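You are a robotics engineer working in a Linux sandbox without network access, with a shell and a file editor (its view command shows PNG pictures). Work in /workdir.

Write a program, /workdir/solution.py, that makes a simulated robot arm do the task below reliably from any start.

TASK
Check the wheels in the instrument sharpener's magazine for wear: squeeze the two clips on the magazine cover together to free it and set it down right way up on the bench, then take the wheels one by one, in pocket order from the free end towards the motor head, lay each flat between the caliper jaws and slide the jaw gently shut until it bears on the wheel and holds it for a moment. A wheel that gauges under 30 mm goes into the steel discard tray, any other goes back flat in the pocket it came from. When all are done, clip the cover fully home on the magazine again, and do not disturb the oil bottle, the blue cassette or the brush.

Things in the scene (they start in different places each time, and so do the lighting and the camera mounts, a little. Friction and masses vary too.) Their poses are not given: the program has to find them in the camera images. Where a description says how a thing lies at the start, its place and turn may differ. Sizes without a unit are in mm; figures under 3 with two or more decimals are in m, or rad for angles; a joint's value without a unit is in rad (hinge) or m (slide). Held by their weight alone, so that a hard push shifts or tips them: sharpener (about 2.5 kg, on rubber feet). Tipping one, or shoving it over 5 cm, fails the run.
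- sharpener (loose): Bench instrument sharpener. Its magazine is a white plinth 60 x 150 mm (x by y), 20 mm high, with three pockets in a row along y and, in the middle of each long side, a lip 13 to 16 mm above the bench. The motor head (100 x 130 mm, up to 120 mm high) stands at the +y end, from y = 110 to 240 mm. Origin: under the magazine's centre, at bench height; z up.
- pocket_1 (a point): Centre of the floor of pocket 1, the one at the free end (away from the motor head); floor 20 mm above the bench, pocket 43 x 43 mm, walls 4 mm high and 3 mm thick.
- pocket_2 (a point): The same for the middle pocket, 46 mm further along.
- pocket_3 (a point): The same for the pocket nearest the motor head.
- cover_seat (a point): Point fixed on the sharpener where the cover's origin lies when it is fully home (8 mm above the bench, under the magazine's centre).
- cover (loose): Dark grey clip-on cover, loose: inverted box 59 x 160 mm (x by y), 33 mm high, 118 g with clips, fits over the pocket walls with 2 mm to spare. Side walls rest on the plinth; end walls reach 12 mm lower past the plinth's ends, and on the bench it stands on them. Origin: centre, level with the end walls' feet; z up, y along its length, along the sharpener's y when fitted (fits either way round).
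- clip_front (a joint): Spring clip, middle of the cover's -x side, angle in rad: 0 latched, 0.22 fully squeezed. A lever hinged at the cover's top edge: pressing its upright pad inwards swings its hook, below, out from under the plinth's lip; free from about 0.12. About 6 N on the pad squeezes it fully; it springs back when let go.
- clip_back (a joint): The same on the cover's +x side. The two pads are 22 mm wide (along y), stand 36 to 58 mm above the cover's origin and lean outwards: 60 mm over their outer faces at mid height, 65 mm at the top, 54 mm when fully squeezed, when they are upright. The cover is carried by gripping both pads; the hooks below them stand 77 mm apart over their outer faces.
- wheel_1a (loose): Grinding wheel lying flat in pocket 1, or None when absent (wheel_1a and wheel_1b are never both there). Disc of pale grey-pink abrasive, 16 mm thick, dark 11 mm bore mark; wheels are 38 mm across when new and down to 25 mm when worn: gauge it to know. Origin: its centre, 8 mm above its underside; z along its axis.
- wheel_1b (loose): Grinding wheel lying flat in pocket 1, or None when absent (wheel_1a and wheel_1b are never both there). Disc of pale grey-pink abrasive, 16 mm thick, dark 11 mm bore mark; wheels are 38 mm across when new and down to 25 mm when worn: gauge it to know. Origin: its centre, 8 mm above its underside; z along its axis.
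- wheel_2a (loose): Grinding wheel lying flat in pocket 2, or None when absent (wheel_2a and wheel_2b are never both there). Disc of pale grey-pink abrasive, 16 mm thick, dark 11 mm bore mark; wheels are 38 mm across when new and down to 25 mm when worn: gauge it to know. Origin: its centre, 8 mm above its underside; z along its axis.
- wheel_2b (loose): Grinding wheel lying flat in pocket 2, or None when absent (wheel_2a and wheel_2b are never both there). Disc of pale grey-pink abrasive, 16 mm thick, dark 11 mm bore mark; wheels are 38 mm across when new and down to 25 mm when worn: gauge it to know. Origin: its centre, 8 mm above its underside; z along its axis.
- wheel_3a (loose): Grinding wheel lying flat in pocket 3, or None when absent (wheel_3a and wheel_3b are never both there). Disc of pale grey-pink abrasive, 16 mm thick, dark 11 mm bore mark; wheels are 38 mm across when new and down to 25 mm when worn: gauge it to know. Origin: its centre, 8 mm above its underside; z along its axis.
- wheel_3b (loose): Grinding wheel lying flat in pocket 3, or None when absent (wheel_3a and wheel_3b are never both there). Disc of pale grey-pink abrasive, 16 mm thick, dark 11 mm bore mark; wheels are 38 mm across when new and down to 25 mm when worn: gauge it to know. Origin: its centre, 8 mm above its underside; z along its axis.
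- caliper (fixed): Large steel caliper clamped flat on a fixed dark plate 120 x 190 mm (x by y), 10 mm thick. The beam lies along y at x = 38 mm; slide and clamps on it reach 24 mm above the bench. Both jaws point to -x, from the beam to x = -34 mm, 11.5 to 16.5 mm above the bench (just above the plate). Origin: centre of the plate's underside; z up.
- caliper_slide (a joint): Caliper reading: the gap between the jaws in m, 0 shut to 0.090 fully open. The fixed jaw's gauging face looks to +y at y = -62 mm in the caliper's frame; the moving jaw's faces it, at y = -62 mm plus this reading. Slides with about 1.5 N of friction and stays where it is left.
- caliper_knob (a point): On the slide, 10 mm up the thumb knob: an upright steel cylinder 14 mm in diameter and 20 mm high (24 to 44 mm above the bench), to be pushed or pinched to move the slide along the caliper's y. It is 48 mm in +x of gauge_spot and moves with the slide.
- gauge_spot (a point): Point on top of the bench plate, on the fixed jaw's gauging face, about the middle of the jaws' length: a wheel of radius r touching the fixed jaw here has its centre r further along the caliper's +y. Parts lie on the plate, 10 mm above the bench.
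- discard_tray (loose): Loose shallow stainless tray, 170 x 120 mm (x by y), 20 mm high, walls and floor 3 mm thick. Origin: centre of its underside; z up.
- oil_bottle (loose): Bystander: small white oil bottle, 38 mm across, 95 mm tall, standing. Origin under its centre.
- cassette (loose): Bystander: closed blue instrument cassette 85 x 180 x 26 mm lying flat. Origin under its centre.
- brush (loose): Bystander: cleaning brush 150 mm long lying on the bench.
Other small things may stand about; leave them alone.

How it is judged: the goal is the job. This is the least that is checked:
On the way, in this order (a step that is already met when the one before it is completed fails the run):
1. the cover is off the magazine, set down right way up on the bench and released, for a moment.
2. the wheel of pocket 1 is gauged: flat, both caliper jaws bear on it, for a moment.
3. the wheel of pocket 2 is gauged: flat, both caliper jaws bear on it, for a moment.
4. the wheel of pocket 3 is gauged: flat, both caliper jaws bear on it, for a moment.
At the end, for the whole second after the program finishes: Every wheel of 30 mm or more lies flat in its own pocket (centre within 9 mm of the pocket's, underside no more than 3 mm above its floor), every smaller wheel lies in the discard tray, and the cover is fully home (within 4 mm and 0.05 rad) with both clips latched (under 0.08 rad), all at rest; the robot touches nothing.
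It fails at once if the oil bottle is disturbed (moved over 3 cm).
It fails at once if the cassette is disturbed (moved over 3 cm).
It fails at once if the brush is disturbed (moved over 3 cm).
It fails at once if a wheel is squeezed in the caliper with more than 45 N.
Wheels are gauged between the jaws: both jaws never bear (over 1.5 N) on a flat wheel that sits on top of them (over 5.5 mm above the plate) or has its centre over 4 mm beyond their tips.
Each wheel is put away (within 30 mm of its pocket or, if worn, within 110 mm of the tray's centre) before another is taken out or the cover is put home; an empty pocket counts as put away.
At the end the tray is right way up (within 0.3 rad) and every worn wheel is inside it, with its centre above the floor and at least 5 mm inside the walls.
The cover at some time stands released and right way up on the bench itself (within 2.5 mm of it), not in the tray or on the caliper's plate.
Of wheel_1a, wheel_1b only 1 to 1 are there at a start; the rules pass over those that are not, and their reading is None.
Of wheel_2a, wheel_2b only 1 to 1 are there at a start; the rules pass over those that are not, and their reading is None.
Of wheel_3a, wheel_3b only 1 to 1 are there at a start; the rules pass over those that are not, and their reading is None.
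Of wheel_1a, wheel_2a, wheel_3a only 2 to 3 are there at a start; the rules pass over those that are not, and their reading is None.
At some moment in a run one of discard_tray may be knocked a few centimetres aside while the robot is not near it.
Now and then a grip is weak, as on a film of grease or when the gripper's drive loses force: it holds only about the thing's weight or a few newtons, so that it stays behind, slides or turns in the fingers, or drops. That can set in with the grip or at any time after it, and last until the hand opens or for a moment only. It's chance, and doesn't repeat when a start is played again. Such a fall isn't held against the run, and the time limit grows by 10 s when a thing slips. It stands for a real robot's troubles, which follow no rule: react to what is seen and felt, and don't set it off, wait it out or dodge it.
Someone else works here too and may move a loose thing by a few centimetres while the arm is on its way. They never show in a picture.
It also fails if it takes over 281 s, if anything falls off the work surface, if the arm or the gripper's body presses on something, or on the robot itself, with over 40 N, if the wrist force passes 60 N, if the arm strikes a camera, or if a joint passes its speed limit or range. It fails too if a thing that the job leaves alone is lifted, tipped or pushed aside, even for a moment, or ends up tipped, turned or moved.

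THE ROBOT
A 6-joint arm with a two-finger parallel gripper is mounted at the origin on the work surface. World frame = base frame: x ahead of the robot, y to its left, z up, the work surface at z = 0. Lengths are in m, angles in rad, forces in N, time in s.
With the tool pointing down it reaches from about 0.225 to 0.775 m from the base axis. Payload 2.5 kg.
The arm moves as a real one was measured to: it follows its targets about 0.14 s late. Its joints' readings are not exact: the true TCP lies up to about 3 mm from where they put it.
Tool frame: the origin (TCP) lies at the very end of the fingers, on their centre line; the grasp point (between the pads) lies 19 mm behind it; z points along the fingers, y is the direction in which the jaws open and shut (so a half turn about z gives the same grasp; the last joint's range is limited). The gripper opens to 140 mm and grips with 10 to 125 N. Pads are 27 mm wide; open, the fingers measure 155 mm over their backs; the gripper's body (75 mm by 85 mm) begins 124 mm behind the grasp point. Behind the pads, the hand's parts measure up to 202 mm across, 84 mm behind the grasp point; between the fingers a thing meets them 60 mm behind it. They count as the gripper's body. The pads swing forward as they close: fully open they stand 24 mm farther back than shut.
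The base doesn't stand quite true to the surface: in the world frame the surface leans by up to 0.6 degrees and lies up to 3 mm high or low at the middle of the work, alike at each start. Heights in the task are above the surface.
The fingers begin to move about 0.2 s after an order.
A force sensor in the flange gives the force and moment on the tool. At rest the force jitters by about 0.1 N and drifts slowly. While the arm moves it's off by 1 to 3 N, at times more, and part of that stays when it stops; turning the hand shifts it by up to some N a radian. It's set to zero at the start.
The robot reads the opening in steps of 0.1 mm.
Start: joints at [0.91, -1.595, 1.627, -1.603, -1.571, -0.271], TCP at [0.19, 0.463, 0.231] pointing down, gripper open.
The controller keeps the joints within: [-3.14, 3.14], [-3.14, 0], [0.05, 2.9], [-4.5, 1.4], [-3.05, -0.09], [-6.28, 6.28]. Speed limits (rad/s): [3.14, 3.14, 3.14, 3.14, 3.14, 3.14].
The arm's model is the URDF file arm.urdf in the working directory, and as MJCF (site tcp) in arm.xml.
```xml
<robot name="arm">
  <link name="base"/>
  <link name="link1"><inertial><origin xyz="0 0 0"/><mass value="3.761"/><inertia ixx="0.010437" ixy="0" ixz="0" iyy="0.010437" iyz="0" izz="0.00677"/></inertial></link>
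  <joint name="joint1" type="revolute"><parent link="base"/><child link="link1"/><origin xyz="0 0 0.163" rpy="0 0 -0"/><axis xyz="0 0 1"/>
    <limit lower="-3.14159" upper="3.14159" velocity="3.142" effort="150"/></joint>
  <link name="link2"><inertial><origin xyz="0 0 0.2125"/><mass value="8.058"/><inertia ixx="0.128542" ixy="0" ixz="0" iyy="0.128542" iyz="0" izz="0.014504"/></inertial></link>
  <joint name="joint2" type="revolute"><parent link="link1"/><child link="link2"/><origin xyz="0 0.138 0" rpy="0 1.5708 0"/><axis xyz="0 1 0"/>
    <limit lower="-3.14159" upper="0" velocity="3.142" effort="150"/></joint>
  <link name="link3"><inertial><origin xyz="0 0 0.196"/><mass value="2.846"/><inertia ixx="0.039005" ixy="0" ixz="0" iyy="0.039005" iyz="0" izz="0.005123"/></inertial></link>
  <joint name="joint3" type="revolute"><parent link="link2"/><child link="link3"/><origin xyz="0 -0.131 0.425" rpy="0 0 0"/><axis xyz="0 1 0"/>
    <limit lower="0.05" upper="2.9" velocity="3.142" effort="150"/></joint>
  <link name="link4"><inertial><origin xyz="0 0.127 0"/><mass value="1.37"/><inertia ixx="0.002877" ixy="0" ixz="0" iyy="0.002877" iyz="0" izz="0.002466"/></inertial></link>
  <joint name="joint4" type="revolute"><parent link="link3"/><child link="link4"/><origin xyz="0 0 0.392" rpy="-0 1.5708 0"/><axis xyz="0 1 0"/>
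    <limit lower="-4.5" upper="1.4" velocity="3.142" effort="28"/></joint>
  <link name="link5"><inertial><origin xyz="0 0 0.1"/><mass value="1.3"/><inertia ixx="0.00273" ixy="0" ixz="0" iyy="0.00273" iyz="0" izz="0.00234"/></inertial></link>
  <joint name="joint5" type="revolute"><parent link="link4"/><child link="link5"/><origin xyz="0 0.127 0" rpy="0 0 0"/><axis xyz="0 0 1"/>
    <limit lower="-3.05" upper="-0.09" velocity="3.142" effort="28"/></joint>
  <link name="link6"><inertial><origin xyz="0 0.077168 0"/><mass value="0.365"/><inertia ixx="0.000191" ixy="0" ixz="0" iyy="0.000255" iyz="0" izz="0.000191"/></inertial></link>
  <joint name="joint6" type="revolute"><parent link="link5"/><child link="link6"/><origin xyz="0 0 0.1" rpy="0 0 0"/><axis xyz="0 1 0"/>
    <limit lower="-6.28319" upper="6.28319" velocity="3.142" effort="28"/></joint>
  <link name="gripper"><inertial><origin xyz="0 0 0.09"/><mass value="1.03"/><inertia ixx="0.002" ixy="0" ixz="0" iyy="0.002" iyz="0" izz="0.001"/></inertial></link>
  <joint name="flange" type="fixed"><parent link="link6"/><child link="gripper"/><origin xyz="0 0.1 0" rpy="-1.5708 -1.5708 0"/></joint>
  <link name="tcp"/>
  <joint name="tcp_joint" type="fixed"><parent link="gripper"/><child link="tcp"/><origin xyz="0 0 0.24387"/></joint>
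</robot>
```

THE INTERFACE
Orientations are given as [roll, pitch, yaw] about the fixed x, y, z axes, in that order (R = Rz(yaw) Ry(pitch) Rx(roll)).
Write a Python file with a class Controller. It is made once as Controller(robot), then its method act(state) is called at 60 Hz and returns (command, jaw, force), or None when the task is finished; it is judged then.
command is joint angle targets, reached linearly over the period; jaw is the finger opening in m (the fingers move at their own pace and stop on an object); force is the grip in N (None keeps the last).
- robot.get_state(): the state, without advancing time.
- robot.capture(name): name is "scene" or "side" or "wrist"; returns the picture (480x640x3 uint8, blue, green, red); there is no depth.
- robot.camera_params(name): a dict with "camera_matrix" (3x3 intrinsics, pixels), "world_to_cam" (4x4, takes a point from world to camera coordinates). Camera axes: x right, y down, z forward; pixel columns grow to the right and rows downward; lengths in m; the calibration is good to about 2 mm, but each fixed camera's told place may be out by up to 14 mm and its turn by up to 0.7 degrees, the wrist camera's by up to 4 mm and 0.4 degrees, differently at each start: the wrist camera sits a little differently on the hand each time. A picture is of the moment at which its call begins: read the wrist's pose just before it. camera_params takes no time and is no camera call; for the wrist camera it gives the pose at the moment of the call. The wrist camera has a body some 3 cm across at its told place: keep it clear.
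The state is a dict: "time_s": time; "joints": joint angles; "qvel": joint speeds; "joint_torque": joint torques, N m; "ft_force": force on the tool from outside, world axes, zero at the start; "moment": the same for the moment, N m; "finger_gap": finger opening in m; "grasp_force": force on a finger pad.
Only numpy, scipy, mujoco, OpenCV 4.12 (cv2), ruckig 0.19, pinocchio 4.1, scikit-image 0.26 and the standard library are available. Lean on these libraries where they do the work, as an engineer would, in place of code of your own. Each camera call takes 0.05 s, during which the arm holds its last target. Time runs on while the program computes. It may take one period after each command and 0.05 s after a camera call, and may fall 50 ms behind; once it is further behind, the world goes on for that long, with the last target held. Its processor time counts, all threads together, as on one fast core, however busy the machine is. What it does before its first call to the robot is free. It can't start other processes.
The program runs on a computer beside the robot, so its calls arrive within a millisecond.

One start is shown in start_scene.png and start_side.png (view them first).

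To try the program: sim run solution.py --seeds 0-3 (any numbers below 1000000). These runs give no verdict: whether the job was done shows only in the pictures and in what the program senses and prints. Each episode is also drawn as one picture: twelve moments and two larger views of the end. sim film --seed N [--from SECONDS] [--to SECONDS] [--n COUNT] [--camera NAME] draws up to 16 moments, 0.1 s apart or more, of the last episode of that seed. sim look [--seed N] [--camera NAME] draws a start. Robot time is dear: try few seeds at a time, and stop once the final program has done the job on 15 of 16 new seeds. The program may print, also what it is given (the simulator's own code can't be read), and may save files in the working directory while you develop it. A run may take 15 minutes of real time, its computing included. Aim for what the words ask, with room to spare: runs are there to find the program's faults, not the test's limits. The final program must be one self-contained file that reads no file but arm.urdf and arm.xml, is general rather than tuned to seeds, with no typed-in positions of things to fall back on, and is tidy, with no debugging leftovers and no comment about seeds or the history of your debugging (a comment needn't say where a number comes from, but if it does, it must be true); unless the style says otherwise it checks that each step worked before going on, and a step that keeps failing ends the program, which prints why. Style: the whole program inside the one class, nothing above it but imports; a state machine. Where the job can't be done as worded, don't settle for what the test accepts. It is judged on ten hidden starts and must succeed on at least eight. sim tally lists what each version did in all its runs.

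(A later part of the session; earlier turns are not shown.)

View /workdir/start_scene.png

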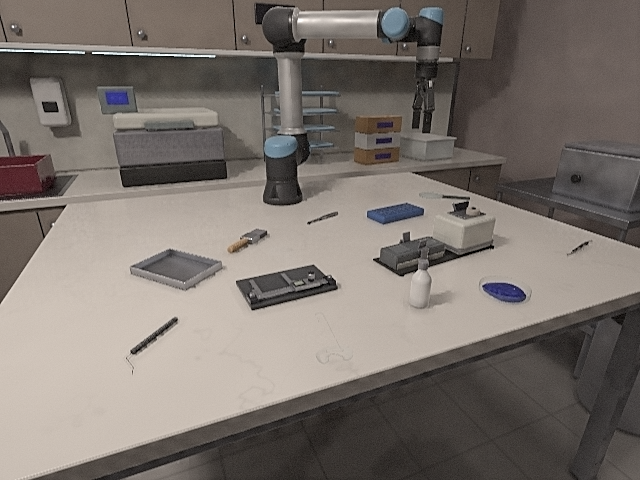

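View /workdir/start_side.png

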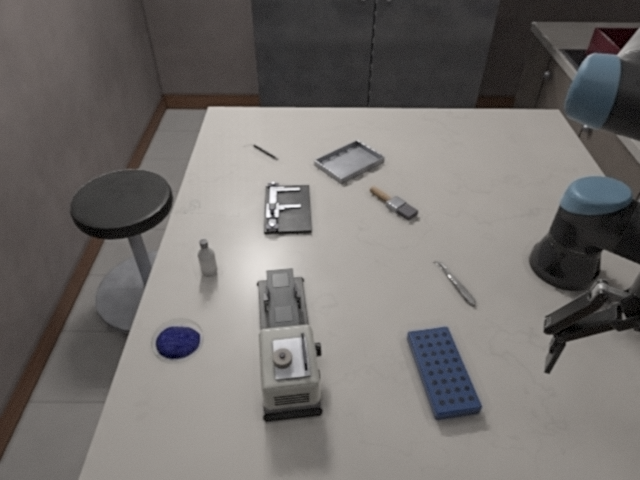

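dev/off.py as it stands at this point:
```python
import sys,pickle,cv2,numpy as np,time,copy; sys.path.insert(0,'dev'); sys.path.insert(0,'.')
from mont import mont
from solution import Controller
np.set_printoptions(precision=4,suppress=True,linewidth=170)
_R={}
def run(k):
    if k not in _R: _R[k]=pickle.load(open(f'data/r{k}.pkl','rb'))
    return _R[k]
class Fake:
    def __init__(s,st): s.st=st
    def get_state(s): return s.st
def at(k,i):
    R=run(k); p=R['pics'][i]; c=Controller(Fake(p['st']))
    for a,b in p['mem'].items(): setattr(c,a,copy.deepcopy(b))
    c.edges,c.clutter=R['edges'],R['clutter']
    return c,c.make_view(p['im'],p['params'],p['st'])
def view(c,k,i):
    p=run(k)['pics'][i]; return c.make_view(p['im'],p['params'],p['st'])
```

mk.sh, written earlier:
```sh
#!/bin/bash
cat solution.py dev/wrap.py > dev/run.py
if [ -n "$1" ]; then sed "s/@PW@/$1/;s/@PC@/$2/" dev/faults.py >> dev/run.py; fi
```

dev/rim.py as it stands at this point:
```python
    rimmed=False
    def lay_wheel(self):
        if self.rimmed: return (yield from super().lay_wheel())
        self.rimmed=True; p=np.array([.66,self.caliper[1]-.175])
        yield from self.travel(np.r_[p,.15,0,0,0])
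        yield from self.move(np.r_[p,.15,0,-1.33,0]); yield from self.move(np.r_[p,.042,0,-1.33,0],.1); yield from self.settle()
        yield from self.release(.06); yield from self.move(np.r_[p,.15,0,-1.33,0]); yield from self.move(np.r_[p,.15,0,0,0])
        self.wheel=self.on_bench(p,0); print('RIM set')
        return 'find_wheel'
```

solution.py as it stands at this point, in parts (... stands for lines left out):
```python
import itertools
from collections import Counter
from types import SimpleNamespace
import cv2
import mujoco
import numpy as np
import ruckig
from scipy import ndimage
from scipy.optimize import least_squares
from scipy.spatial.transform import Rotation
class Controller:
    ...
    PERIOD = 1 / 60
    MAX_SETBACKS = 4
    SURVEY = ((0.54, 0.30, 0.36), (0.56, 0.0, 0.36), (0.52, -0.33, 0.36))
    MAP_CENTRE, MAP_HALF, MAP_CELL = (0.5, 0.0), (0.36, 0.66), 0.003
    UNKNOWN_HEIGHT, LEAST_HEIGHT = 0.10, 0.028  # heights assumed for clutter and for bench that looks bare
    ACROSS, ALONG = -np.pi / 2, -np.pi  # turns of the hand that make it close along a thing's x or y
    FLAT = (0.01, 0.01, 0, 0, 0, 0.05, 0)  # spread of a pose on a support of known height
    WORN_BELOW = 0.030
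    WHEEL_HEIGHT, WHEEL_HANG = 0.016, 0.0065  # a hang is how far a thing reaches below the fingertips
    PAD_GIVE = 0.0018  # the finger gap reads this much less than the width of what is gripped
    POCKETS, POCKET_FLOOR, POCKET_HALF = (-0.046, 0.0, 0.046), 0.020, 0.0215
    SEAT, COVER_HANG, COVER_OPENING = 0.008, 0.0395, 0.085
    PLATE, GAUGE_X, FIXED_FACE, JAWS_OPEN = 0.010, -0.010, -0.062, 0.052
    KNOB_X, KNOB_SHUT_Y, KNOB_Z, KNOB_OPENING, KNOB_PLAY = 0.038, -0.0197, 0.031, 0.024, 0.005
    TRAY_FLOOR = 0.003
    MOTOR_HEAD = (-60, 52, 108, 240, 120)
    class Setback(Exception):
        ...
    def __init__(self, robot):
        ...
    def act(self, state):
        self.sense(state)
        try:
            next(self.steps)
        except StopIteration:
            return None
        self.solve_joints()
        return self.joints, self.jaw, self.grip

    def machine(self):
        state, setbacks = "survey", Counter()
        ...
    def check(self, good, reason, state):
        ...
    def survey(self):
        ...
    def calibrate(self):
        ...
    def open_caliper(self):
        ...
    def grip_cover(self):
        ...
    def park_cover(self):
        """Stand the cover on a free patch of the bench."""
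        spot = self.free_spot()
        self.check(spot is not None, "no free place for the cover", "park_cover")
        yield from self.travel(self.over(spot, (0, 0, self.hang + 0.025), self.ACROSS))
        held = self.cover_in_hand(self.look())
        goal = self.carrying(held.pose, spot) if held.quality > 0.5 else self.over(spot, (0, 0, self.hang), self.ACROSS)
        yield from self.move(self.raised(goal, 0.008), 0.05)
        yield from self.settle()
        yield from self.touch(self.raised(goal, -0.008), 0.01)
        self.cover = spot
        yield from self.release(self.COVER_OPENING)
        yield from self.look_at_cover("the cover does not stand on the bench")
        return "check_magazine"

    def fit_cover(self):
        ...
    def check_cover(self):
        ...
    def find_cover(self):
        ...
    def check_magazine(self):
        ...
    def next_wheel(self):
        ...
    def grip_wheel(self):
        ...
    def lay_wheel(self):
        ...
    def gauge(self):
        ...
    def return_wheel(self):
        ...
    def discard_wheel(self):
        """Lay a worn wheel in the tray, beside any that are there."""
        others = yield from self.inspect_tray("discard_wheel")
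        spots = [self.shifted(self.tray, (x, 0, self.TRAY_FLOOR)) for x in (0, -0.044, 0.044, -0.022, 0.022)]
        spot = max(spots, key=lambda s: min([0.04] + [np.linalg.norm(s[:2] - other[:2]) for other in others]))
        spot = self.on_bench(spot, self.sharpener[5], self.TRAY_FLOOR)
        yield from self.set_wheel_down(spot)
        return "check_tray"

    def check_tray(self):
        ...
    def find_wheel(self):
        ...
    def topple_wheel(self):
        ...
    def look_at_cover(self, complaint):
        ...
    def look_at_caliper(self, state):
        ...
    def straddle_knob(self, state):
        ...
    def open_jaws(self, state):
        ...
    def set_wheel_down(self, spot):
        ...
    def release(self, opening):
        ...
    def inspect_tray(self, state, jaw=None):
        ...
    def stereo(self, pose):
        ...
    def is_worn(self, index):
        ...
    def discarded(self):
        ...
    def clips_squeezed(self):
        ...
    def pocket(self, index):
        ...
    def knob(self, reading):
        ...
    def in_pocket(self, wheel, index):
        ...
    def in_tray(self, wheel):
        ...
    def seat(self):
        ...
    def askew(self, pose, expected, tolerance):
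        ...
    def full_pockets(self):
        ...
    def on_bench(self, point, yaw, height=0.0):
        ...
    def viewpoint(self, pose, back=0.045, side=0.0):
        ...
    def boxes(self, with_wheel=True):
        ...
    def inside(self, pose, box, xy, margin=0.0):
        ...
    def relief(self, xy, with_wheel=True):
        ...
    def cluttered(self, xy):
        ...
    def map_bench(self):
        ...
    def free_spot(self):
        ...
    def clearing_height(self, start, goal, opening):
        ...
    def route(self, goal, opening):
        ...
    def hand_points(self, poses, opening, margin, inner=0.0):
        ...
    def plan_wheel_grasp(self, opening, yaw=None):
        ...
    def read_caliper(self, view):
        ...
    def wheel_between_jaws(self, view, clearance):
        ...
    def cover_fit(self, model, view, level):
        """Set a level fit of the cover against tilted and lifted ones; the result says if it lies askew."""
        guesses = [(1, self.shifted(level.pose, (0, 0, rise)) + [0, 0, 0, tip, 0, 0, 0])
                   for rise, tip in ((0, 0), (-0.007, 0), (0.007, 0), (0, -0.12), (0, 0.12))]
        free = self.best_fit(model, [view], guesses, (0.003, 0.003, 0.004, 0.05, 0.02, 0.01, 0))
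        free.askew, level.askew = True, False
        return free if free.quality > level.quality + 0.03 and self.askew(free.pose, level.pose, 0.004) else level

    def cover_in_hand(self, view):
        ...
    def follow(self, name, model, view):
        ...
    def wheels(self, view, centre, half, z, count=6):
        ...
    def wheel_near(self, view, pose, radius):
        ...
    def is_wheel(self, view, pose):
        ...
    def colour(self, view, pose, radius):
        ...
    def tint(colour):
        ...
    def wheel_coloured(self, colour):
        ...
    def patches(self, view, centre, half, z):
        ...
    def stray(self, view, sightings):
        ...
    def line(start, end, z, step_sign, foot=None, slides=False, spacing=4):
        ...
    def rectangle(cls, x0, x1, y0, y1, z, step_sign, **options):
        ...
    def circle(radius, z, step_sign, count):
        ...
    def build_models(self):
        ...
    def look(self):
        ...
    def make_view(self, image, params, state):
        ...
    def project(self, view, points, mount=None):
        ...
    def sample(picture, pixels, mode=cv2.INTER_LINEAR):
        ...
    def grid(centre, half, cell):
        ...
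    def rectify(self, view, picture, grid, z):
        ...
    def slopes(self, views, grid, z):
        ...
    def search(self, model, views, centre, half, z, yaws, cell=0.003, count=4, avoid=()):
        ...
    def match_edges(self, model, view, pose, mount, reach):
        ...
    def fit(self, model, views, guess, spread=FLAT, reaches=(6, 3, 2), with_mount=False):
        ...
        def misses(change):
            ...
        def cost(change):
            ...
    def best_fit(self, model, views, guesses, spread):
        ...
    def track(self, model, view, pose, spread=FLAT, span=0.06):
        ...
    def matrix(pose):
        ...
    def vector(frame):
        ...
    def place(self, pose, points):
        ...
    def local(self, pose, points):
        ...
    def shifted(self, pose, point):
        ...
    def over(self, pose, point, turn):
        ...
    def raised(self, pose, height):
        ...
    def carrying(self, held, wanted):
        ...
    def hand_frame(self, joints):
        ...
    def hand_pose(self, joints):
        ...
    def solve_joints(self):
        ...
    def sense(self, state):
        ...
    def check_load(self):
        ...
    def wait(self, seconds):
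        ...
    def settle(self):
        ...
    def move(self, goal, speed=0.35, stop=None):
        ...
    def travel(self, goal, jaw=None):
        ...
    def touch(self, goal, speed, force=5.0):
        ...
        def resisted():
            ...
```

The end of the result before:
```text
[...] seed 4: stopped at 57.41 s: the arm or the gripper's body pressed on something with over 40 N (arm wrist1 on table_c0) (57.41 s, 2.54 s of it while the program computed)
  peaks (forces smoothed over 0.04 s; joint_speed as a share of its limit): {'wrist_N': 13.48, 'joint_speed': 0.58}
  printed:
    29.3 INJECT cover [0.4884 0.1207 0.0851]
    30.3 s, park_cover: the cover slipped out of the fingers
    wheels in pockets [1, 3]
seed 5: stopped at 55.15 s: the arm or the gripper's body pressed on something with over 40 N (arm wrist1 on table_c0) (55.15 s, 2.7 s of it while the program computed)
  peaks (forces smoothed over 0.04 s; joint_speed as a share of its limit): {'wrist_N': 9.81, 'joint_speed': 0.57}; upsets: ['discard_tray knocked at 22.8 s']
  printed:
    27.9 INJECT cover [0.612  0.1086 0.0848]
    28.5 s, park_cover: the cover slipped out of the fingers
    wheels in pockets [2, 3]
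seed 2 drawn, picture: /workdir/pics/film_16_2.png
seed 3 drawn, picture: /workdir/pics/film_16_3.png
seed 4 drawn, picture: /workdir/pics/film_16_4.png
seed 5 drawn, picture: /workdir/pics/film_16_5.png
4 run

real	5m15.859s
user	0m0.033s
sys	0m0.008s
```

```bash
cd /workdir; cat > dev/rim.py <<'E'
    rimmed=False
    def lay_wheel(self):
        if self.rimmed: return (yield from super().lay_wheel())
        self.rimmed=True; self.f_at=None; PW=self.PW; self.PW=0; spot=self.on_bench(np.array([.665,self.caliper[1]-.175]),np.pi/2); p=spot[:2]; z=spot[2]; d=self.diameter
        yield from self.set_wheel_down(spot)
        yield from self.move(np.r_[p,z+.05,0,0,0]); yield from self.move(np.r_[p,z+.05,0,.66,0]); yield from self.move(np.r_[p,z+.0105,0,.66,0],.05); yield from self.settle()
        self.jaw=.012; yield from self.wait(.6)
        yield from self.move(np.r_[p,z+.05,0,.66,0]); yield from self.move(np.r_[p,z+.05,0,-.66,0]); yield from self.move(np.r_[p,z+d/2+.005,0,-.66,0],.05); yield from self.settle()
        yield from self.release(.06); yield from self.move(np.r_[p,.1,0,-.66,0]); yield from self.move(np.r_[p,.1,0,0,0])
        self.wheel=self.on_bench(p,0); print('%.1f RIM set'%self.state['time_s']); self.PW=PW
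        return 'find_wheel'
E
cat > dev/t11.py <<'E'
from off import *
c,v=at(5,12); 
for y in (-.22,-.36):
  for g in ([.665,y,.05,0,0,0],[.665,y,.01,0,.66,0],[.665,y,.1,0,.66,0],[.665,y,.02,0,-.66,0]):
    for t in np.linspace(c.target,g,60): c.target=t; c.solve_joints()
    print(g,c.joints,c.arm_data.xpos[3:8,2], np.abs(c.hand_pose(c.joints)-g).max())
E
python3 dev/t11.py; grep -vE "fit (slide|frame)" data/r5.txt | sed -n '/grip_cover/,$p' | cut -c1-135 | grep -v "fit tray 0.[0-3]"
```

```text
[0.665, -0.22, 0.05, 0, 0, 0] [-0.512  -1.0297  1.377  -1.9181 -1.5708 -0.512 ] [0.5273 0.3939 0.3939 0.3939 0.2939] 1.967287999171674e-09
[0.665, -0.22, 0.01, 0, 0.66, 0] [-0.395  -0.1523 -0.1294 -0.6675 -1.809  -0.3182] [0.2275 0.3365 0.3365 0.2782 0.1992] 0.013960864966105824
[0.665, -0.22, 0.1, 0, 0.66, 0] [ -0.395   49.8607 -62.6492  11.8392  -1.809   -0.3182] [0.3304 0.4167 0.4167 0.3585 0.2795] 0.035734754540436064
[0.665, -0.22, 0.02, 0, -0.66, 0] [ -0.7198  49.0929 -60.7325   9.5405  -1.1547  -0.6058] [0.5547 0.2413 0.2413 0.2917 0.2127] 5.5255244029578376e-08
[0.665, -0.36, 0.05, 0, 0, 0] [ -0.6743  49.3693 -61.6751  10.7349  -1.5708  -0.6743] [0.4949 0.3939 0.3939 0.3939 0.2939] 1.7071539043511663e-09
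[0.665, -0.36, 0.01, 0, 0.66, 0] [ -0.532   56.2673 -75.229   17.9804  -1.887   -0.4352] [0.281  0.3249 0.3249 0.2693 0.1903] 0.0486651915094779
[0.665, -0.36, 0.1, 0, 0.66, 0] [  -0.532   100.0597 -207.0009  105.9599   -1.887    -0.4352] [0.356  0.4056 0.4056 0.35   0.271 ] 0.07477441695676756
[0.665, -0.36, 0.02, 0, -0.66, 0] [  -0.9036  101.2391 -196.6626   93.4049   -1.0683   -0.7868] [-0.1134  0.2484  0.2484  0.2917  0.2127] 3.8097280007781675e-08
22.7 >> grip_cover None
25.1   pic 9
25.1     fit cover 0.83 [0.6385 0.1528 0.0065 0.001  0.0049 0.0328 0.    ] d [-0.2937  0.0237  0.    ] 
25.1     fit cover 0.89 [ 0.6386  0.1526  0.0073 -0.0002  0.003   0.0328  0.    ] d [ 0.1149 -0.1772  0.8006] 
25.1     fit cover 0.89 [0.6386 0.1527 0.0073 0.0004 0.0034 0.0328 0.    ] d [ 0.1312 -0.1618  7.736 ] 
25.1     fit cover 0.89 [ 0.6387  0.1526  0.0074 -0.0011  0.0022  0.0328  0.    ] d [ 0.112  -0.2003 -6.118 ] 
25.1     fit cover 0.63 [ 0.6388  0.1527  0.0075 -0.0079 -0.0014  0.0331  0.    ] d [ 0.2506 -0.108   0.9647] 
25.1     fit cover 0.56 [ 0.6394  0.1505  0.0098  0.0447 -0.011   0.0272  0.    ] d [ 0.8545 -2.2777  3.2456] 
25.1     fit base 1.00 [ 0.6388  0.1524 -0.0015  0.001   0.0049  0.0333  0.    ] d [ 0.0071 -0.3623  0.    ] 
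27.1   touch False left 0.09 [0.6387 0.1528 0.0451] gf 0.0
29.0   touch False left 0.14 [0.6387 0.1528 0.0599] gf 30.0
29.0 >> park_cover None
32.4   pic 10
32.4     fit held 0.95 [ 0.458   0.1557  0.0244 -0.0031  0.0039 -0.837   0.    ] d [-0.0981 -0.2628  0.    ] 
32.4     fit held 0.95 [ 0.4581  0.1555  0.0245 -0.0059 -0.0049 -0.8364  0.    ] d [ 0.1225 -0.2272  0.0688] 
32.4     fit held 0.94 [ 0.4581  0.1556  0.0244 -0.0058 -0.0031 -0.8364  0.    ] d [ 0.138  -0.1668  6.9823] 
32.4     fit held 0.56 [ 0.4581  0.1558  0.0246 -0.0016  0.0064 -0.8375  0.    ] d [-0.0024  0.0837 -6.804 ] 
32.4     fit held 0.94 [ 0.4581  0.1555  0.0245 -0.0066 -0.0044 -0.8363  0.    ] d [ 0.0958 -0.2315  0.087 ] 
32.4     fit held 0.95 [ 0.4582  0.1555  0.0245 -0.0053 -0.0056 -0.8364  0.    ] d [ 0.1453 -0.2306  0.0625] 
34.7   touch True left 7.25 [0.4588 0.1563 0.0382] gf 30.3
34.7   release gap 51.7 gf 30.29
36.3   pic 11
36.3     fit cover 0.87 [ 0.4583  0.156  -0.0006 -0.0031  0.0039 -0.8369  0.    ] d [0.3018 0.0222 0.    ] 
36.3     fit cover 0.87 [ 0.4586  0.1559 -0.0014 -0.0041 -0.009  -0.8365  0.    ] d [ 0.3434 -0.1249 -0.8576] 
36.3     fit cover 0.85 [ 0.4587  0.156  -0.0017 -0.0016 -0.0086 -0.8367  0.    ] d [ 0.407  -0.0662  5.9258] 
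36.3     fit cover 0.85 [ 0.4586  0.1558 -0.0013 -0.0049 -0.0093 -0.8364  0.    ] d [ 0.2858 -0.1711 -7.7442] 
36.3     fit cover 0.85 [ 0.4586  0.1558 -0.0013 -0.0061 -0.01   -0.8362  0.    ] d [ 0.3076 -0.2087 -0.7114] 
36.3     fit cover 0.80 [ 0.4584  0.1554 -0.0006 -0.0009 -0.013  -0.8368  0.    ] d [ 0.0501 -0.6371 -0.0354] 
36.3 >> check_magazine None
37.8   pic 12
37.8     fit magazine 1.00 [ 0.6386  0.1527 -0.0015  0.001   0.0049  0.0338  0.    ] d [-0.1686 -0.139   0.    ] 
37.8     fit bore 1.00 [0.6412 0.1049 0.0185 0.     0.     0.     0.    ] d [0.934  0.5881 0.    ] 
37.8     fit bore 1.00 [0.6366 0.1544 0.0185 0.     0.     0.     0.    ] d [0.2504 0.5507 0.    ] 
37.8     fit bore 1.00 [0.6351 0.1995 0.0186 0.     0.     0.     0.    ] d [ 0.3835 -0.3336  0.    ] 
37.8 >> grip_wheel 0
38.8   pic 13
38.8     fit bore 1.00 [0.6412 0.105  0.0185 0.     0.     0.     0.    ] d [-0.2996  0.6992  0.    ] 
40.4   touch False left 0.07 [0.6412 0.105  0.0251] gf 0.0
41.0 >> lay_wheel 0
43.0 INJECT [ 0.6556 -0.1573  0.1267]
43.7 >> find_wheel 0
44.8   pic 14
44.8     fit bore 1.00 [ 0.6711 -0.1563  0.007   0.      0.      0.      0.    ] d [-0.5059 -0.3608  0.    ] 
45.7   pic 15
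46.8   pic 16
46.8     fit bore 1.00 [ 0.6713 -0.156   0.0101  0.      0.      0.      0.    ] d [0.1537 0.3341 0.    ] 
46.8     fit bore 1.00 [ 0.6702 -0.1548 -0.0005  0.001   0.0049  0.0338  0.    ] d [ -1.1335   1.1735 -10.6057] 
46.8 >> grip_wheel 0
48.9   pic 17
48.9     fit bore 1.00 [ 0.6702 -0.1548 -0.0005  0.      0.      0.      0.    ] d [-0.0005  0.0688  0.    ] 
50.5   touch False left 0.04 [ 0.6702 -0.1548  0.006 ] gf 0.0
51.1 >> lay_wheel 0
55.0   touch True left 4.37 [ 0.5044 -0.0877  0.0159] gf 20.3
55.0   release gap 34.2 gf 20.31
55.5 >> gauge 0
57.8   pic 18
57.8     fit bore 1.00 [ 0.5045 -0.0879  0.009   0.      0.      0.      0.    ] d [ 0.4136 -0.3247  0.    ] 
59.6   touch False left 0.05 [ 0.546  -0.014   0.0299] gf 0.0
61.1   touch False left 0.36 [ 0.5476 -0.0321  0.0298] gf 0.8
62.5   touch True left 5.65 [ 0.5479 -0.0347  0.0298] gf 3.6
63.3   pic 19
63.3     fit bore 1.00 [ 0.5048 -0.0935  0.009   0.      0.      0.      0.    ] d [0.3046 0.3645 0.    ] 
65.0   touch False left 0.29 [ 0.5456 -0.0088  0.0298] gf 0.8
65.5   pic 20
65.5 >> grip_wheel 0
68.2   pic 21
68.2     fit bore 1.00 [ 0.505 -0.093  0.009  0.     0.     0.     0.   ] d [0.2247 0.5891 0.    ] 
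69.9   touch False left 0.06 [ 0.505  -0.0929  0.0155] gf 0.0
70.4 >> return_wheel 0
72.8   pic 22
72.8     fit magazine 0.84 [ 0.6385  0.1529 -0.0015  0.001   0.0049  0.0354  0.    ] d [-0.0824  0.24    0.    ] 
75.2   touch True left 4.09 [0.6405 0.1067 0.0251] gf 20.0
75.2   release gap 34.2 gf 20.02
76.4   pic 23
76.4     fit bore 1.00 [0.6407 0.1068 0.0185 0.     0.     0.     0.    ] d [0.4151 0.1145 0.    ] 
76.4 >> grip_wheel 1
77.3   pic 24
77.3     fit bore 1.00 [0.6365 0.1544 0.0185 0.     0.     0.     0.    ] d [0.1731 0.5972 0.    ] 
78.9   touch False left 0.05 [0.6365 0.1544 0.0251] gf 0.0
79.5 >> lay_wheel 1
83.9   touch True left 4.23 [ 0.5045 -0.0887  0.0157] gf 20.4
83.9   release gap 32.2 gf 20.38
84.3 >> gauge 1
86.7   pic 25
86.7     fit bore 1.00 [ 0.5046 -0.089   0.009   0.      0.      0.      0.    ] d [ 0.43   -0.3971  0.    ] 
88.5   touch False left 0.07 [ 0.546  -0.014   0.0299] gf 0.0
90.2   touch False left 0.32 [ 0.5478 -0.0341  0.0298] gf 0.8
91.6   touch True left 5.63 [ 0.548  -0.0367  0.0298] gf 3.6
92.4   pic 26
92.4     fit bore 1.00 [ 0.5049 -0.0945  0.009   0.      0.      0.      0.    ] d [0.3347 0.4172 0.    ] 
94.1   touch False left 0.31 [ 0.5456 -0.0088  0.0299] gf 0.8
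94.5   pic 27
94.5 >> grip_wheel 1
97.3   pic 28
97.3     fit bore 1.00 [ 0.5051 -0.0939  0.009   0.      0.      0.      0.    ] d [0.177  0.6296 0.    ] 
98.9   touch False left 0.07 [ 0.5051 -0.094   0.0155] gf 0.0
99.5 >> return_wheel 1
102.1   pic 29
102.1     fit magazine 0.88 [ 0.6386  0.1525 -0.0015  0.001   0.0049  0.0323  0.    ] d [ 0.0164 -0.1646  0.    ] 
104.5   touch True left 3.94 [0.639  0.1526 0.025 ] gf 20.0
104.5   release gap 32.2 gf 19.98
105.7   pic 30
105.7     fit bore 1.00 [0.6391 0.1527 0.0185 0.     0.     0.     0.    ] d [0.419  0.0405 0.    ] 
105.7 >> grip_wheel 2
106.6   pic 31
106.6     fit bore 0.90 [0.635  0.1994 0.0186 0.     0.     0.     0.    ] d [ 0.2383 -0.4466  0.    ] 
108.2   touch False left 0.05 [0.635  0.1994 0.0251] gf 0.0
108.8 >> lay_wheel 2
113.4   touch True left 4.32 [ 0.5048 -0.0922  0.0158] gf 20.9
113.4   release gap 23.1 gf 20.93
113.8 >> gauge 2
116.2   pic 32
116.2     fit bore 1.00 [ 0.5049 -0.0925  0.009   0.      0.      0.      0.    ] d [ 0.4409 -0.435   0.    ] 
117.9   touch False left 0.07 [ 0.546  -0.014   0.0299] gf 0.0
120.1   touch False left 0.31 [ 0.5486 -0.0432  0.0299] gf 0.8
121.5   touch True left 5.71 [ 0.5489 -0.0457  0.0298] gf 3.5
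122.3   pic 33
122.3     fit bore 1.00 [ 0.5053 -0.099   0.009   0.      0.      0.      0.    ] d [0.4295 0.6677 0.    ] 
124.3   touch False left 0.31 [ 0.5456 -0.0088  0.0298] gf 0.8
124.8   pic 34
124.8 >> grip_wheel 2
127.5   pic 35
127.5     fit bore 1.00 [ 0.5055 -0.0984  0.009   0.      0.      0.      0.    ] d [ 0.1892 -0.5494  0.    ] 
129.1   touch False left 0.05 [ 0.5055 -0.0984  0.0175] gf 0.0
129.6 >> discard_wheel 2
132.2   pic 36
132.2     fit tray 0.62 [ 0.386  -0.3891 -0.0009  0.003   0.004   0.4768  0.    ] d [-1.9343  0.2276  0.    ] 
132.2     fit tray 0.45 [ 0.3753 -0.3848 -0.0009  0.003   0.004   0.4775  0.    ] d [-0.6458 -1.4868  0.    ] 
133.3   pic 37
133.3     fit tray 0.67 [ 0.386  -0.3887 -0.0009  0.003   0.004   0.4773  0.    ] d [-0.018   0.3821  0.    ] 
133.3     fit tray 0.65 [ 0.3848 -0.3863 -0.0009  0.003   0.004   0.4784  0.    ] d [-1.2515  0.7969  0.    ] 
133.3     fit tray 0.60 [ 0.3709 -0.3967 -0.0009  0.003   0.004   0.4817  0.    ] d [0.8622 0.4191 0.    ] 
133.3     fit tray 0.55 [ 0.3758 -0.3861 -0.0009  0.003   0.004   0.4835  0.    ] d [ 1.7599 -1.0445  0.    ] 
136.3   touch True left 5.57 [ 0.3863 -0.3891  0.0124] gf 20.2
136.3   release gap 23.0 gf 20.23
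136.7 >> check_tray 2
138.2   pic 38
138.2     fit tray 0.72 [ 0.3861 -0.3887 -0.0009  0.003   0.004   0.4779  0.    ] d [0.1379 0.0478 0.    ] 
138.2     fit tray 0.73 [ 0.3848 -0.3862 -0.0009  0.003   0.004   0.478   0.    ] d [-1.1422  0.5378  0.    ] 
138.2     fit tray 0.58 [ 0.371  -0.3965 -0.0009  0.003   0.004   0.4797  0.    ] d [1.0273 0.1732 0.    ] 
138.2     fit tray 0.57 [ 0.3761 -0.3863 -0.0009  0.003   0.004   0.4771  0.    ] d [ 2.0836 -1.5985  0.    ] 
138.2     fit bore 1.00 [ 0.3865 -0.3891  0.0021  0.      0.      0.      0.    ] d [0.4161 0.7349 0.    ] 
138.2 >> check_magazine None
141.2   pic 39
141.2     fit magazine 1.00 [ 0.6386  0.1525 -0.0015  0.001   0.0049  0.0334  0.    ] d [ 0.0044 -0.1674  0.    ] 
141.2     fit bore 1.00 [0.6407 0.1065 0.0185 0.     0.     0.     0.    ] d [ 0.4144 -0.0013  0.    ] 
141.2     fit bore 1.00 [0.6393 0.1527 0.0185 0.     0.     0.     0.    ] d [-0.6372  0.1736  0.    ] 
141.2 >> grip_cover None
142.6   pic 40
142.6     fit cover 0.87 [ 0.458   0.1557 -0.0006 -0.0031  0.0039 -0.8367  0.    ] d [-0.2627 -0.3545  0.    ] 
142.6     fit cover 0.85 [ 0.4582  0.1555 -0.0006 -0.0059 -0.0047 -0.8366  0.    ] d [ 0.1331 -0.2177  0.0303] 
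142.6     fit cover 0.85 [ 0.4582  0.1555 -0.0006 -0.0056 -0.0039 -0.8366  0.    ] d [ 0.163  -0.1935  6.9909] 
142.6     fit cover 0.83 [ 0.4582  0.1554 -0.0004 -0.0077 -0.0054 -0.8365  0.    ] d [ 0.0787 -0.2692 -6.8055] 
142.6     fit cover 0.72 [ 0.4585  0.1562 -0.0017 -0.0069  0.0049 -0.8365  0.    ] d [ 0.4487  0.5608 -1.1005] 
142.6     fit cover 0.92 [ 0.4581  0.1556 -0.0008 -0.0017 -0.0006 -0.8367  0.    ] d [ 0.1075 -0.0627 -0.2588] 
144.7   touch False left 0.04 [0.4582 0.1556 0.038 ] gf 0.0
146.7   touch False left 0.19 [0.4582 0.1556 0.0528] gf 29.9
146.7 >> fit_cover None
149.1   pic 41
149.1     fit base 0.87 [ 0.6389  0.1524 -0.0015  0.001   0.0049  0.0328  0.    ] d [ 0.3039 -0.0621  0.    ] 
149.1     fit held 0.83 [0.639  0.1522 0.0465 0.001  0.0049 0.032  0.    ] d [ 0.1803 -0.2163  0.    ] 
149.1     fit held 0.78 [ 0.6394  0.1525  0.0461  0.0057 -0.0093  0.0316  0.    ] d [ 0.3849  0.2784 -0.3976] 
149.1     fit held 0.78 [ 0.6393  0.1526  0.0459  0.0066 -0.0061  0.0316  0.    ] d [0.2941 0.3512 6.4008] 
149.1     fit held 0.78 [ 0.6395  0.1525  0.0463  0.0053 -0.0106  0.0316  0.    ] d [ 0.4027  0.2268 -7.2548] 
149.1     fit held 0.72 [ 0.639   0.1541  0.0447 -0.0167 -0.0049  0.035   0.    ] d [-0.028   1.8847 -1.8683] 
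149.1     fit held 0.56 [ 0.6395  0.1517  0.0466  0.0232 -0.0082  0.0295  0.    ] d [ 0.4887 -0.551   0.0662] 
152.5   touch True left 5.41 [0.6389 0.1527 0.0474] gf 30.2
152.5   release gap 51.6 gf 30.25
152.9 >> check_cover None
153.5   release gap 61.6 gf 2.04
155.1   pic 42
155.1     fit cover 0.70 [0.6389 0.1531 0.0065 0.001  0.0049 0.0334 0.    ] d [0.1942 0.5985 0.    ] 
155.1     fit cover 0.70 [0.6389 0.1531 0.0065 0.001  0.0049 0.0334 0.    ] d [ 0.1948 -1.4044  0.    ] 
155.1     fit cover 0.40 [0.6266 0.1527 0.0065 0.001  0.0049 0.0219 0.    ] d [-0.0315  0.2047  0.    ] 
155.1     fit cover 0.33 [0.6256 0.1666 0.0065 0.001  0.0049 0.0322 0.    ] d [-1.0081  0.1024  0.    ] 
155.1     fit cover 0.32 [0.6384 0.167  0.0065 0.001  0.0049 0.0337 0.    ] d [-0.2624 -1.4653  0.    ] 
155.1     fit cover 0.93 [ 0.6389  0.1525  0.0082 -0.0027  0.0071  0.034   0.    ] d [ 0.0673 -0.6254  1.6288] 
155.1     fit cover 0.93 [ 0.6389  0.1525  0.0081 -0.0018  0.0074  0.034   0.    ] d [ 0.0843 -0.6005  8.5368] 
155.1     fit cover 0.93 [ 0.6389  0.1524  0.0082 -0.0035  0.0068  0.0341  0.    ] d [ 0.0464 -0.6537 -5.2912] 
155.1     fit cover 0.93 [ 0.6389  0.1525  0.0082 -0.0037  0.0069  0.034   0.    ] d [ 0.0754 -0.6269  1.6431] 
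155.1     fit cover 0.59 [ 0.6395  0.1507  0.0099  0.047  -0.003   0.0282  0.    ] d [ 0.6512 -2.3651  3.3472] 
155.1     fit base 1.00 [ 0.6388  0.1525 -0.0015  0.001   0.0049  0.0336  0.    ] d [0.1689 0.0464 0.    ]
```

```bash
cd /workdir; python3 - <<'E'
s=open('solution.py').read()
def rep(a,b):
    global s
    assert s.count(a)==1,(s.count(a),a)
    s=s.replace(a,b)
rep('''        self.solve_joints()
        return self.joints''','''        self.solve_joints()
        if not 0.2 < self.joints[2] < 2.85:
            print("giving up: the next step is beyond the arm's reach")
            return None
        return self.joints''')
rep('''        self.cover = spot
''','''        self.cover = self.shifted(spot, (0, 0, np.clip(self.tcp[2] - goal[2], -0.0015, 0.0015)))
''')
rep('''        free.askew, level.askew = True, False
        return free if free.quality > level.quality + 0.03 and self.askew(free.pose, level.pose, 0.004) else level
''','''        askew = free.quality > level.quality + 0.03 and self.askew(free.pose, level.pose, 0.004)
        return SimpleNamespace(pose=free.pose if askew else level.pose, quality=max(free.quality, level.quality), askew=askew)
''')
rep('''        spots = [self.shifted(self.tray, (x, 0, self.TRAY_FLOOR)) for x in (0, -0.044, 0.044, -0.022, 0.022)]
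        spot = max(spots, key=lambda s: min([0.04] + [np.linalg.norm(s[:2] - other[:2]) for other in others]))
        spot = self.on_bench(spot, self.sharpener[5], self.TRAY_FLOOR)
        yield from self.set_wheel_down(spot)
''','''
        def merit(spot):
            room = min([0.04] + [np.linalg.norm(spot[:2] - other[:2]) for other in others])
            return room - 0.1 * np.linalg.norm(spot[:2] - self.tray[:2]) - max(np.linalg.norm(spot[:2]) - 0.73, 0)

        spots = self.place(self.tray, [(x, y, 0) for x in np.linspace(-0.045, 0.045, 9) for y in (-0.02, 0, 0.02)])
        yield from self.set_wheel_down(self.on_bench(max(spots, key=merit), self.sharpener[5], self.TRAY_FLOOR))
''')
open('solution.py','w').write(s)
E
cat > dev/rim.py <<'E'
    rimmed=False
    def lay_wheel(self):
        if self.rimmed: return (yield from super().lay_wheel())
        self.rimmed=True; self.f_at=None; PW=self.PW; self.PW=0
        G=self.grid(self.MAP_CENTRE,self.MAP_HALF,self.MAP_CELL); T=self.edges.copy()
        for pose,box in self.boxes(): T|=self.inside(pose,box,G,.04 if box[4]>50 or pose is self.tray else 0)
        D=ndimage.distance_transform_edt(~T); r=np.linalg.norm(G,axis=2); D[(r<.34)|(r>.6)|(G[...,1]>.1)|(G[...,1]<-.3)]=0; p=G[np.unravel_index(D.argmax(),D.shape)]
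        yaw=np.arctan2(p[1],p[0]); spot=self.on_bench(p,yaw); z=spot[2]; d=self.diameter; y=yaw-np.pi/2; print(p,D.max()*3)
        yield from self.set_wheel_down(spot)
        yield from self.move(np.r_[p,z+.06,0,0,y]); yield from self.move(np.r_[p,z+.06,0,.66,y]); yield from self.move(np.r_[p,z+.0105,0,.66,y],.05); yield from self.settle()
        self.jaw=.012; yield from self.wait(.6)
        yield from self.move(np.r_[p,z+.06,0,.66,y]); yield from self.move(np.r_[p,z+.06,0,-.66,y]); yield from self.move(np.r_[p,z+d/2+.005,0,-.66,y],.05); yield from self.settle()
        yield from self.release(.06); yield from self.move(np.r_[p,.1,0,-.66,y]); yield from self.move(np.r_[p,.1,0,0,y])
        self.wheel=spot; print('%.1f RIM set'%self.state['time_s']); self.PW=PW
        return 'find_wheel'
E
cat > dev/t11.py <<'E'
from off import *
c,v=at(5,12); 
for p in ((.34,0),(.58,-.15),(.35,-.1)):
  y=np.arctan2(p[1],p[0])-np.pi/2
  for g in ([*p,.05,0,0,y],[*p,.01,0,.66,y],[*p,.1,0,.66,y],[*p,.02,0,-.66,y]):
    for t in np.linspace(c.target,g,60): c.target=t; c.solve_joints()
    print(np.array(g),c.joints,c.arm_data.xpos[3:8,2])
E
python3 dev/t11.py; dev/mk.sh 0.5 0.4; cat dev/rim.py >> dev/run.py; time sim run dev/run.py --seeds 4-5
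```

```text
[ 0.34    0.      0.05    0.      0.     -1.5708] [-0.4051 -1.9081  2.3572 -2.0199 -1.5708  1.1657] [0.5641 0.3938 0.3938 0.3938 0.2938]
[ 0.34    0.      0.01    0.      0.66   -1.5708] [-0.8966 -1.5867  2.2931 -1.7322 -1.178   0.5631] [0.5879 0.3335 0.3335 0.2817 0.2027]
[ 0.34    0.      0.1     0.      0.66   -1.5708] [-0.8966 -1.7285  2.1468 -1.444  -1.178   0.5631] [0.5827 0.4235 0.4235 0.3717 0.2927]
[ 0.34    0.      0.02    0.     -0.66   -1.5708] [ 0.2135 -1.5613  2.3573 -2.2038 -2.2133  1.8387] [0.588  0.3079 0.3079 0.2917 0.2127]
[ 0.58   -0.15    0.05    0.      0.     -1.8239] [-0.4787 -1.2546  1.7118 -2.028  -1.5708  1.3452] [0.5669 0.3939 0.3939 0.3939 0.2939]
[ 0.58   -0.15    0.01    0.      0.66   -1.8239] [-0.8041 -1.0753  1.6637 -1.7733 -1.0212  0.9097] [0.5369 0.3193 0.3193 0.2817 0.2027]
[ 0.58   -0.15    0.1     0.      0.66   -1.8239] [-0.8041 -1.174   1.5548 -1.5657 -1.0212  0.9097] [0.555  0.4093 0.4093 0.3717 0.2927]
[ 0.58   -0.15    0.02    0.     -0.66   -1.8239] [-0.1273 -1.0642  1.7015 -2.1111 -2.2247  1.7295] [0.5346 0.3014 0.3014 0.2917 0.2127]
[ 0.35   -0.1     0.05    0.      0.     -1.8491] [-0.6553 -1.8325  2.3086 -2.0469 -1.5708  1.1938] [0.5735 0.3938 0.3938 0.3939 0.2939]
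[ 0.35   -0.1     0.01    0.      0.66   -1.8491] [-1.1275 -1.5349  2.2456 -1.7539 -1.1538  0.6075] [0.5877 0.332  0.332  0.2817 0.2027]
[ 0.35   -0.1     0.1     0.      0.66   -1.8491] [-1.1275 -1.6741  2.105  -1.4741 -1.1538  0.6075] [0.5857 0.422  0.422  0.3717 0.2927]
[ 0.35   -0.1     0.02    0.     -0.66   -1.8491] [-0.0775 -1.51    2.3065 -2.2138 -2.2153  1.8229] [0.5872 0.3069 0.3069 0.2917 0.2127]
seed 4: ran (105.32 s, 3.67 s of it while the program computed)
  peaks (forces smoothed over 0.04 s; joint_speed as a share of its limit): {'wrist_N': 13.38, 'joint_speed': 0.58}
  printed:
    28.4 INJECT cover [0.5799 0.2097 0.0845]
    29.1 s, park_cover: the cover slipped out of the fingers
    wheels in pockets [1, 3]
    [ 0.299 -0.267] 102.52804494381036
    67.6 RIM set
    69.8 s, find_wheel: the wheel stands on its rim
    77.3 s, find_wheel: the wheel stands on its rim
    85.0 s, find_wheel: the wheel stands on its rim
    92.5 s, find_wheel: the wheel stands on its rim
    103.7 s, find_wheel: the wheel stands on its rim
    giving up: find_wheel keeps failing (the wheel stands on its rim)
    saved 7 pics 26 wall in looks 8 total 194
seed 5: ran (94.12 s, 3.8 s of it while the program computed)
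  peaks (forces smoothed over 0.04 s; joint_speed as a share of its limit): {'wrist_N': 13.83, 'joint_speed': 0.57}; upsets: ['discard_tray knocked at 22.8 s']
  printed:
    wheels in pockets [2, 3]
    [ 0.281 -0.192] 82.75868534480233
    55.7 RIM set
    57.8 s, find_wheel: the wheel stands on its rim
    65.5 s, find_wheel: the wheel stands on its rim
    73.2 s, find_wheel: the wheel stands on its rim
    80.9 s, find_wheel: the wheel stands on its rim
    92.3 s, find_wheel: the wheel stands on its rim
    giving up: find_wheel keeps failing (the wheel stands on its rim)
    saved 6 pics 23 wall in looks 8 total 181
seed 4 drawn, picture: /workdir/pics/film_18_4.png
seed 5 drawn, picture: /workdir/pics/film_18_5.png
2 run

real	3m21.323s
user	0m0.043s
sys	0m0.005s
```

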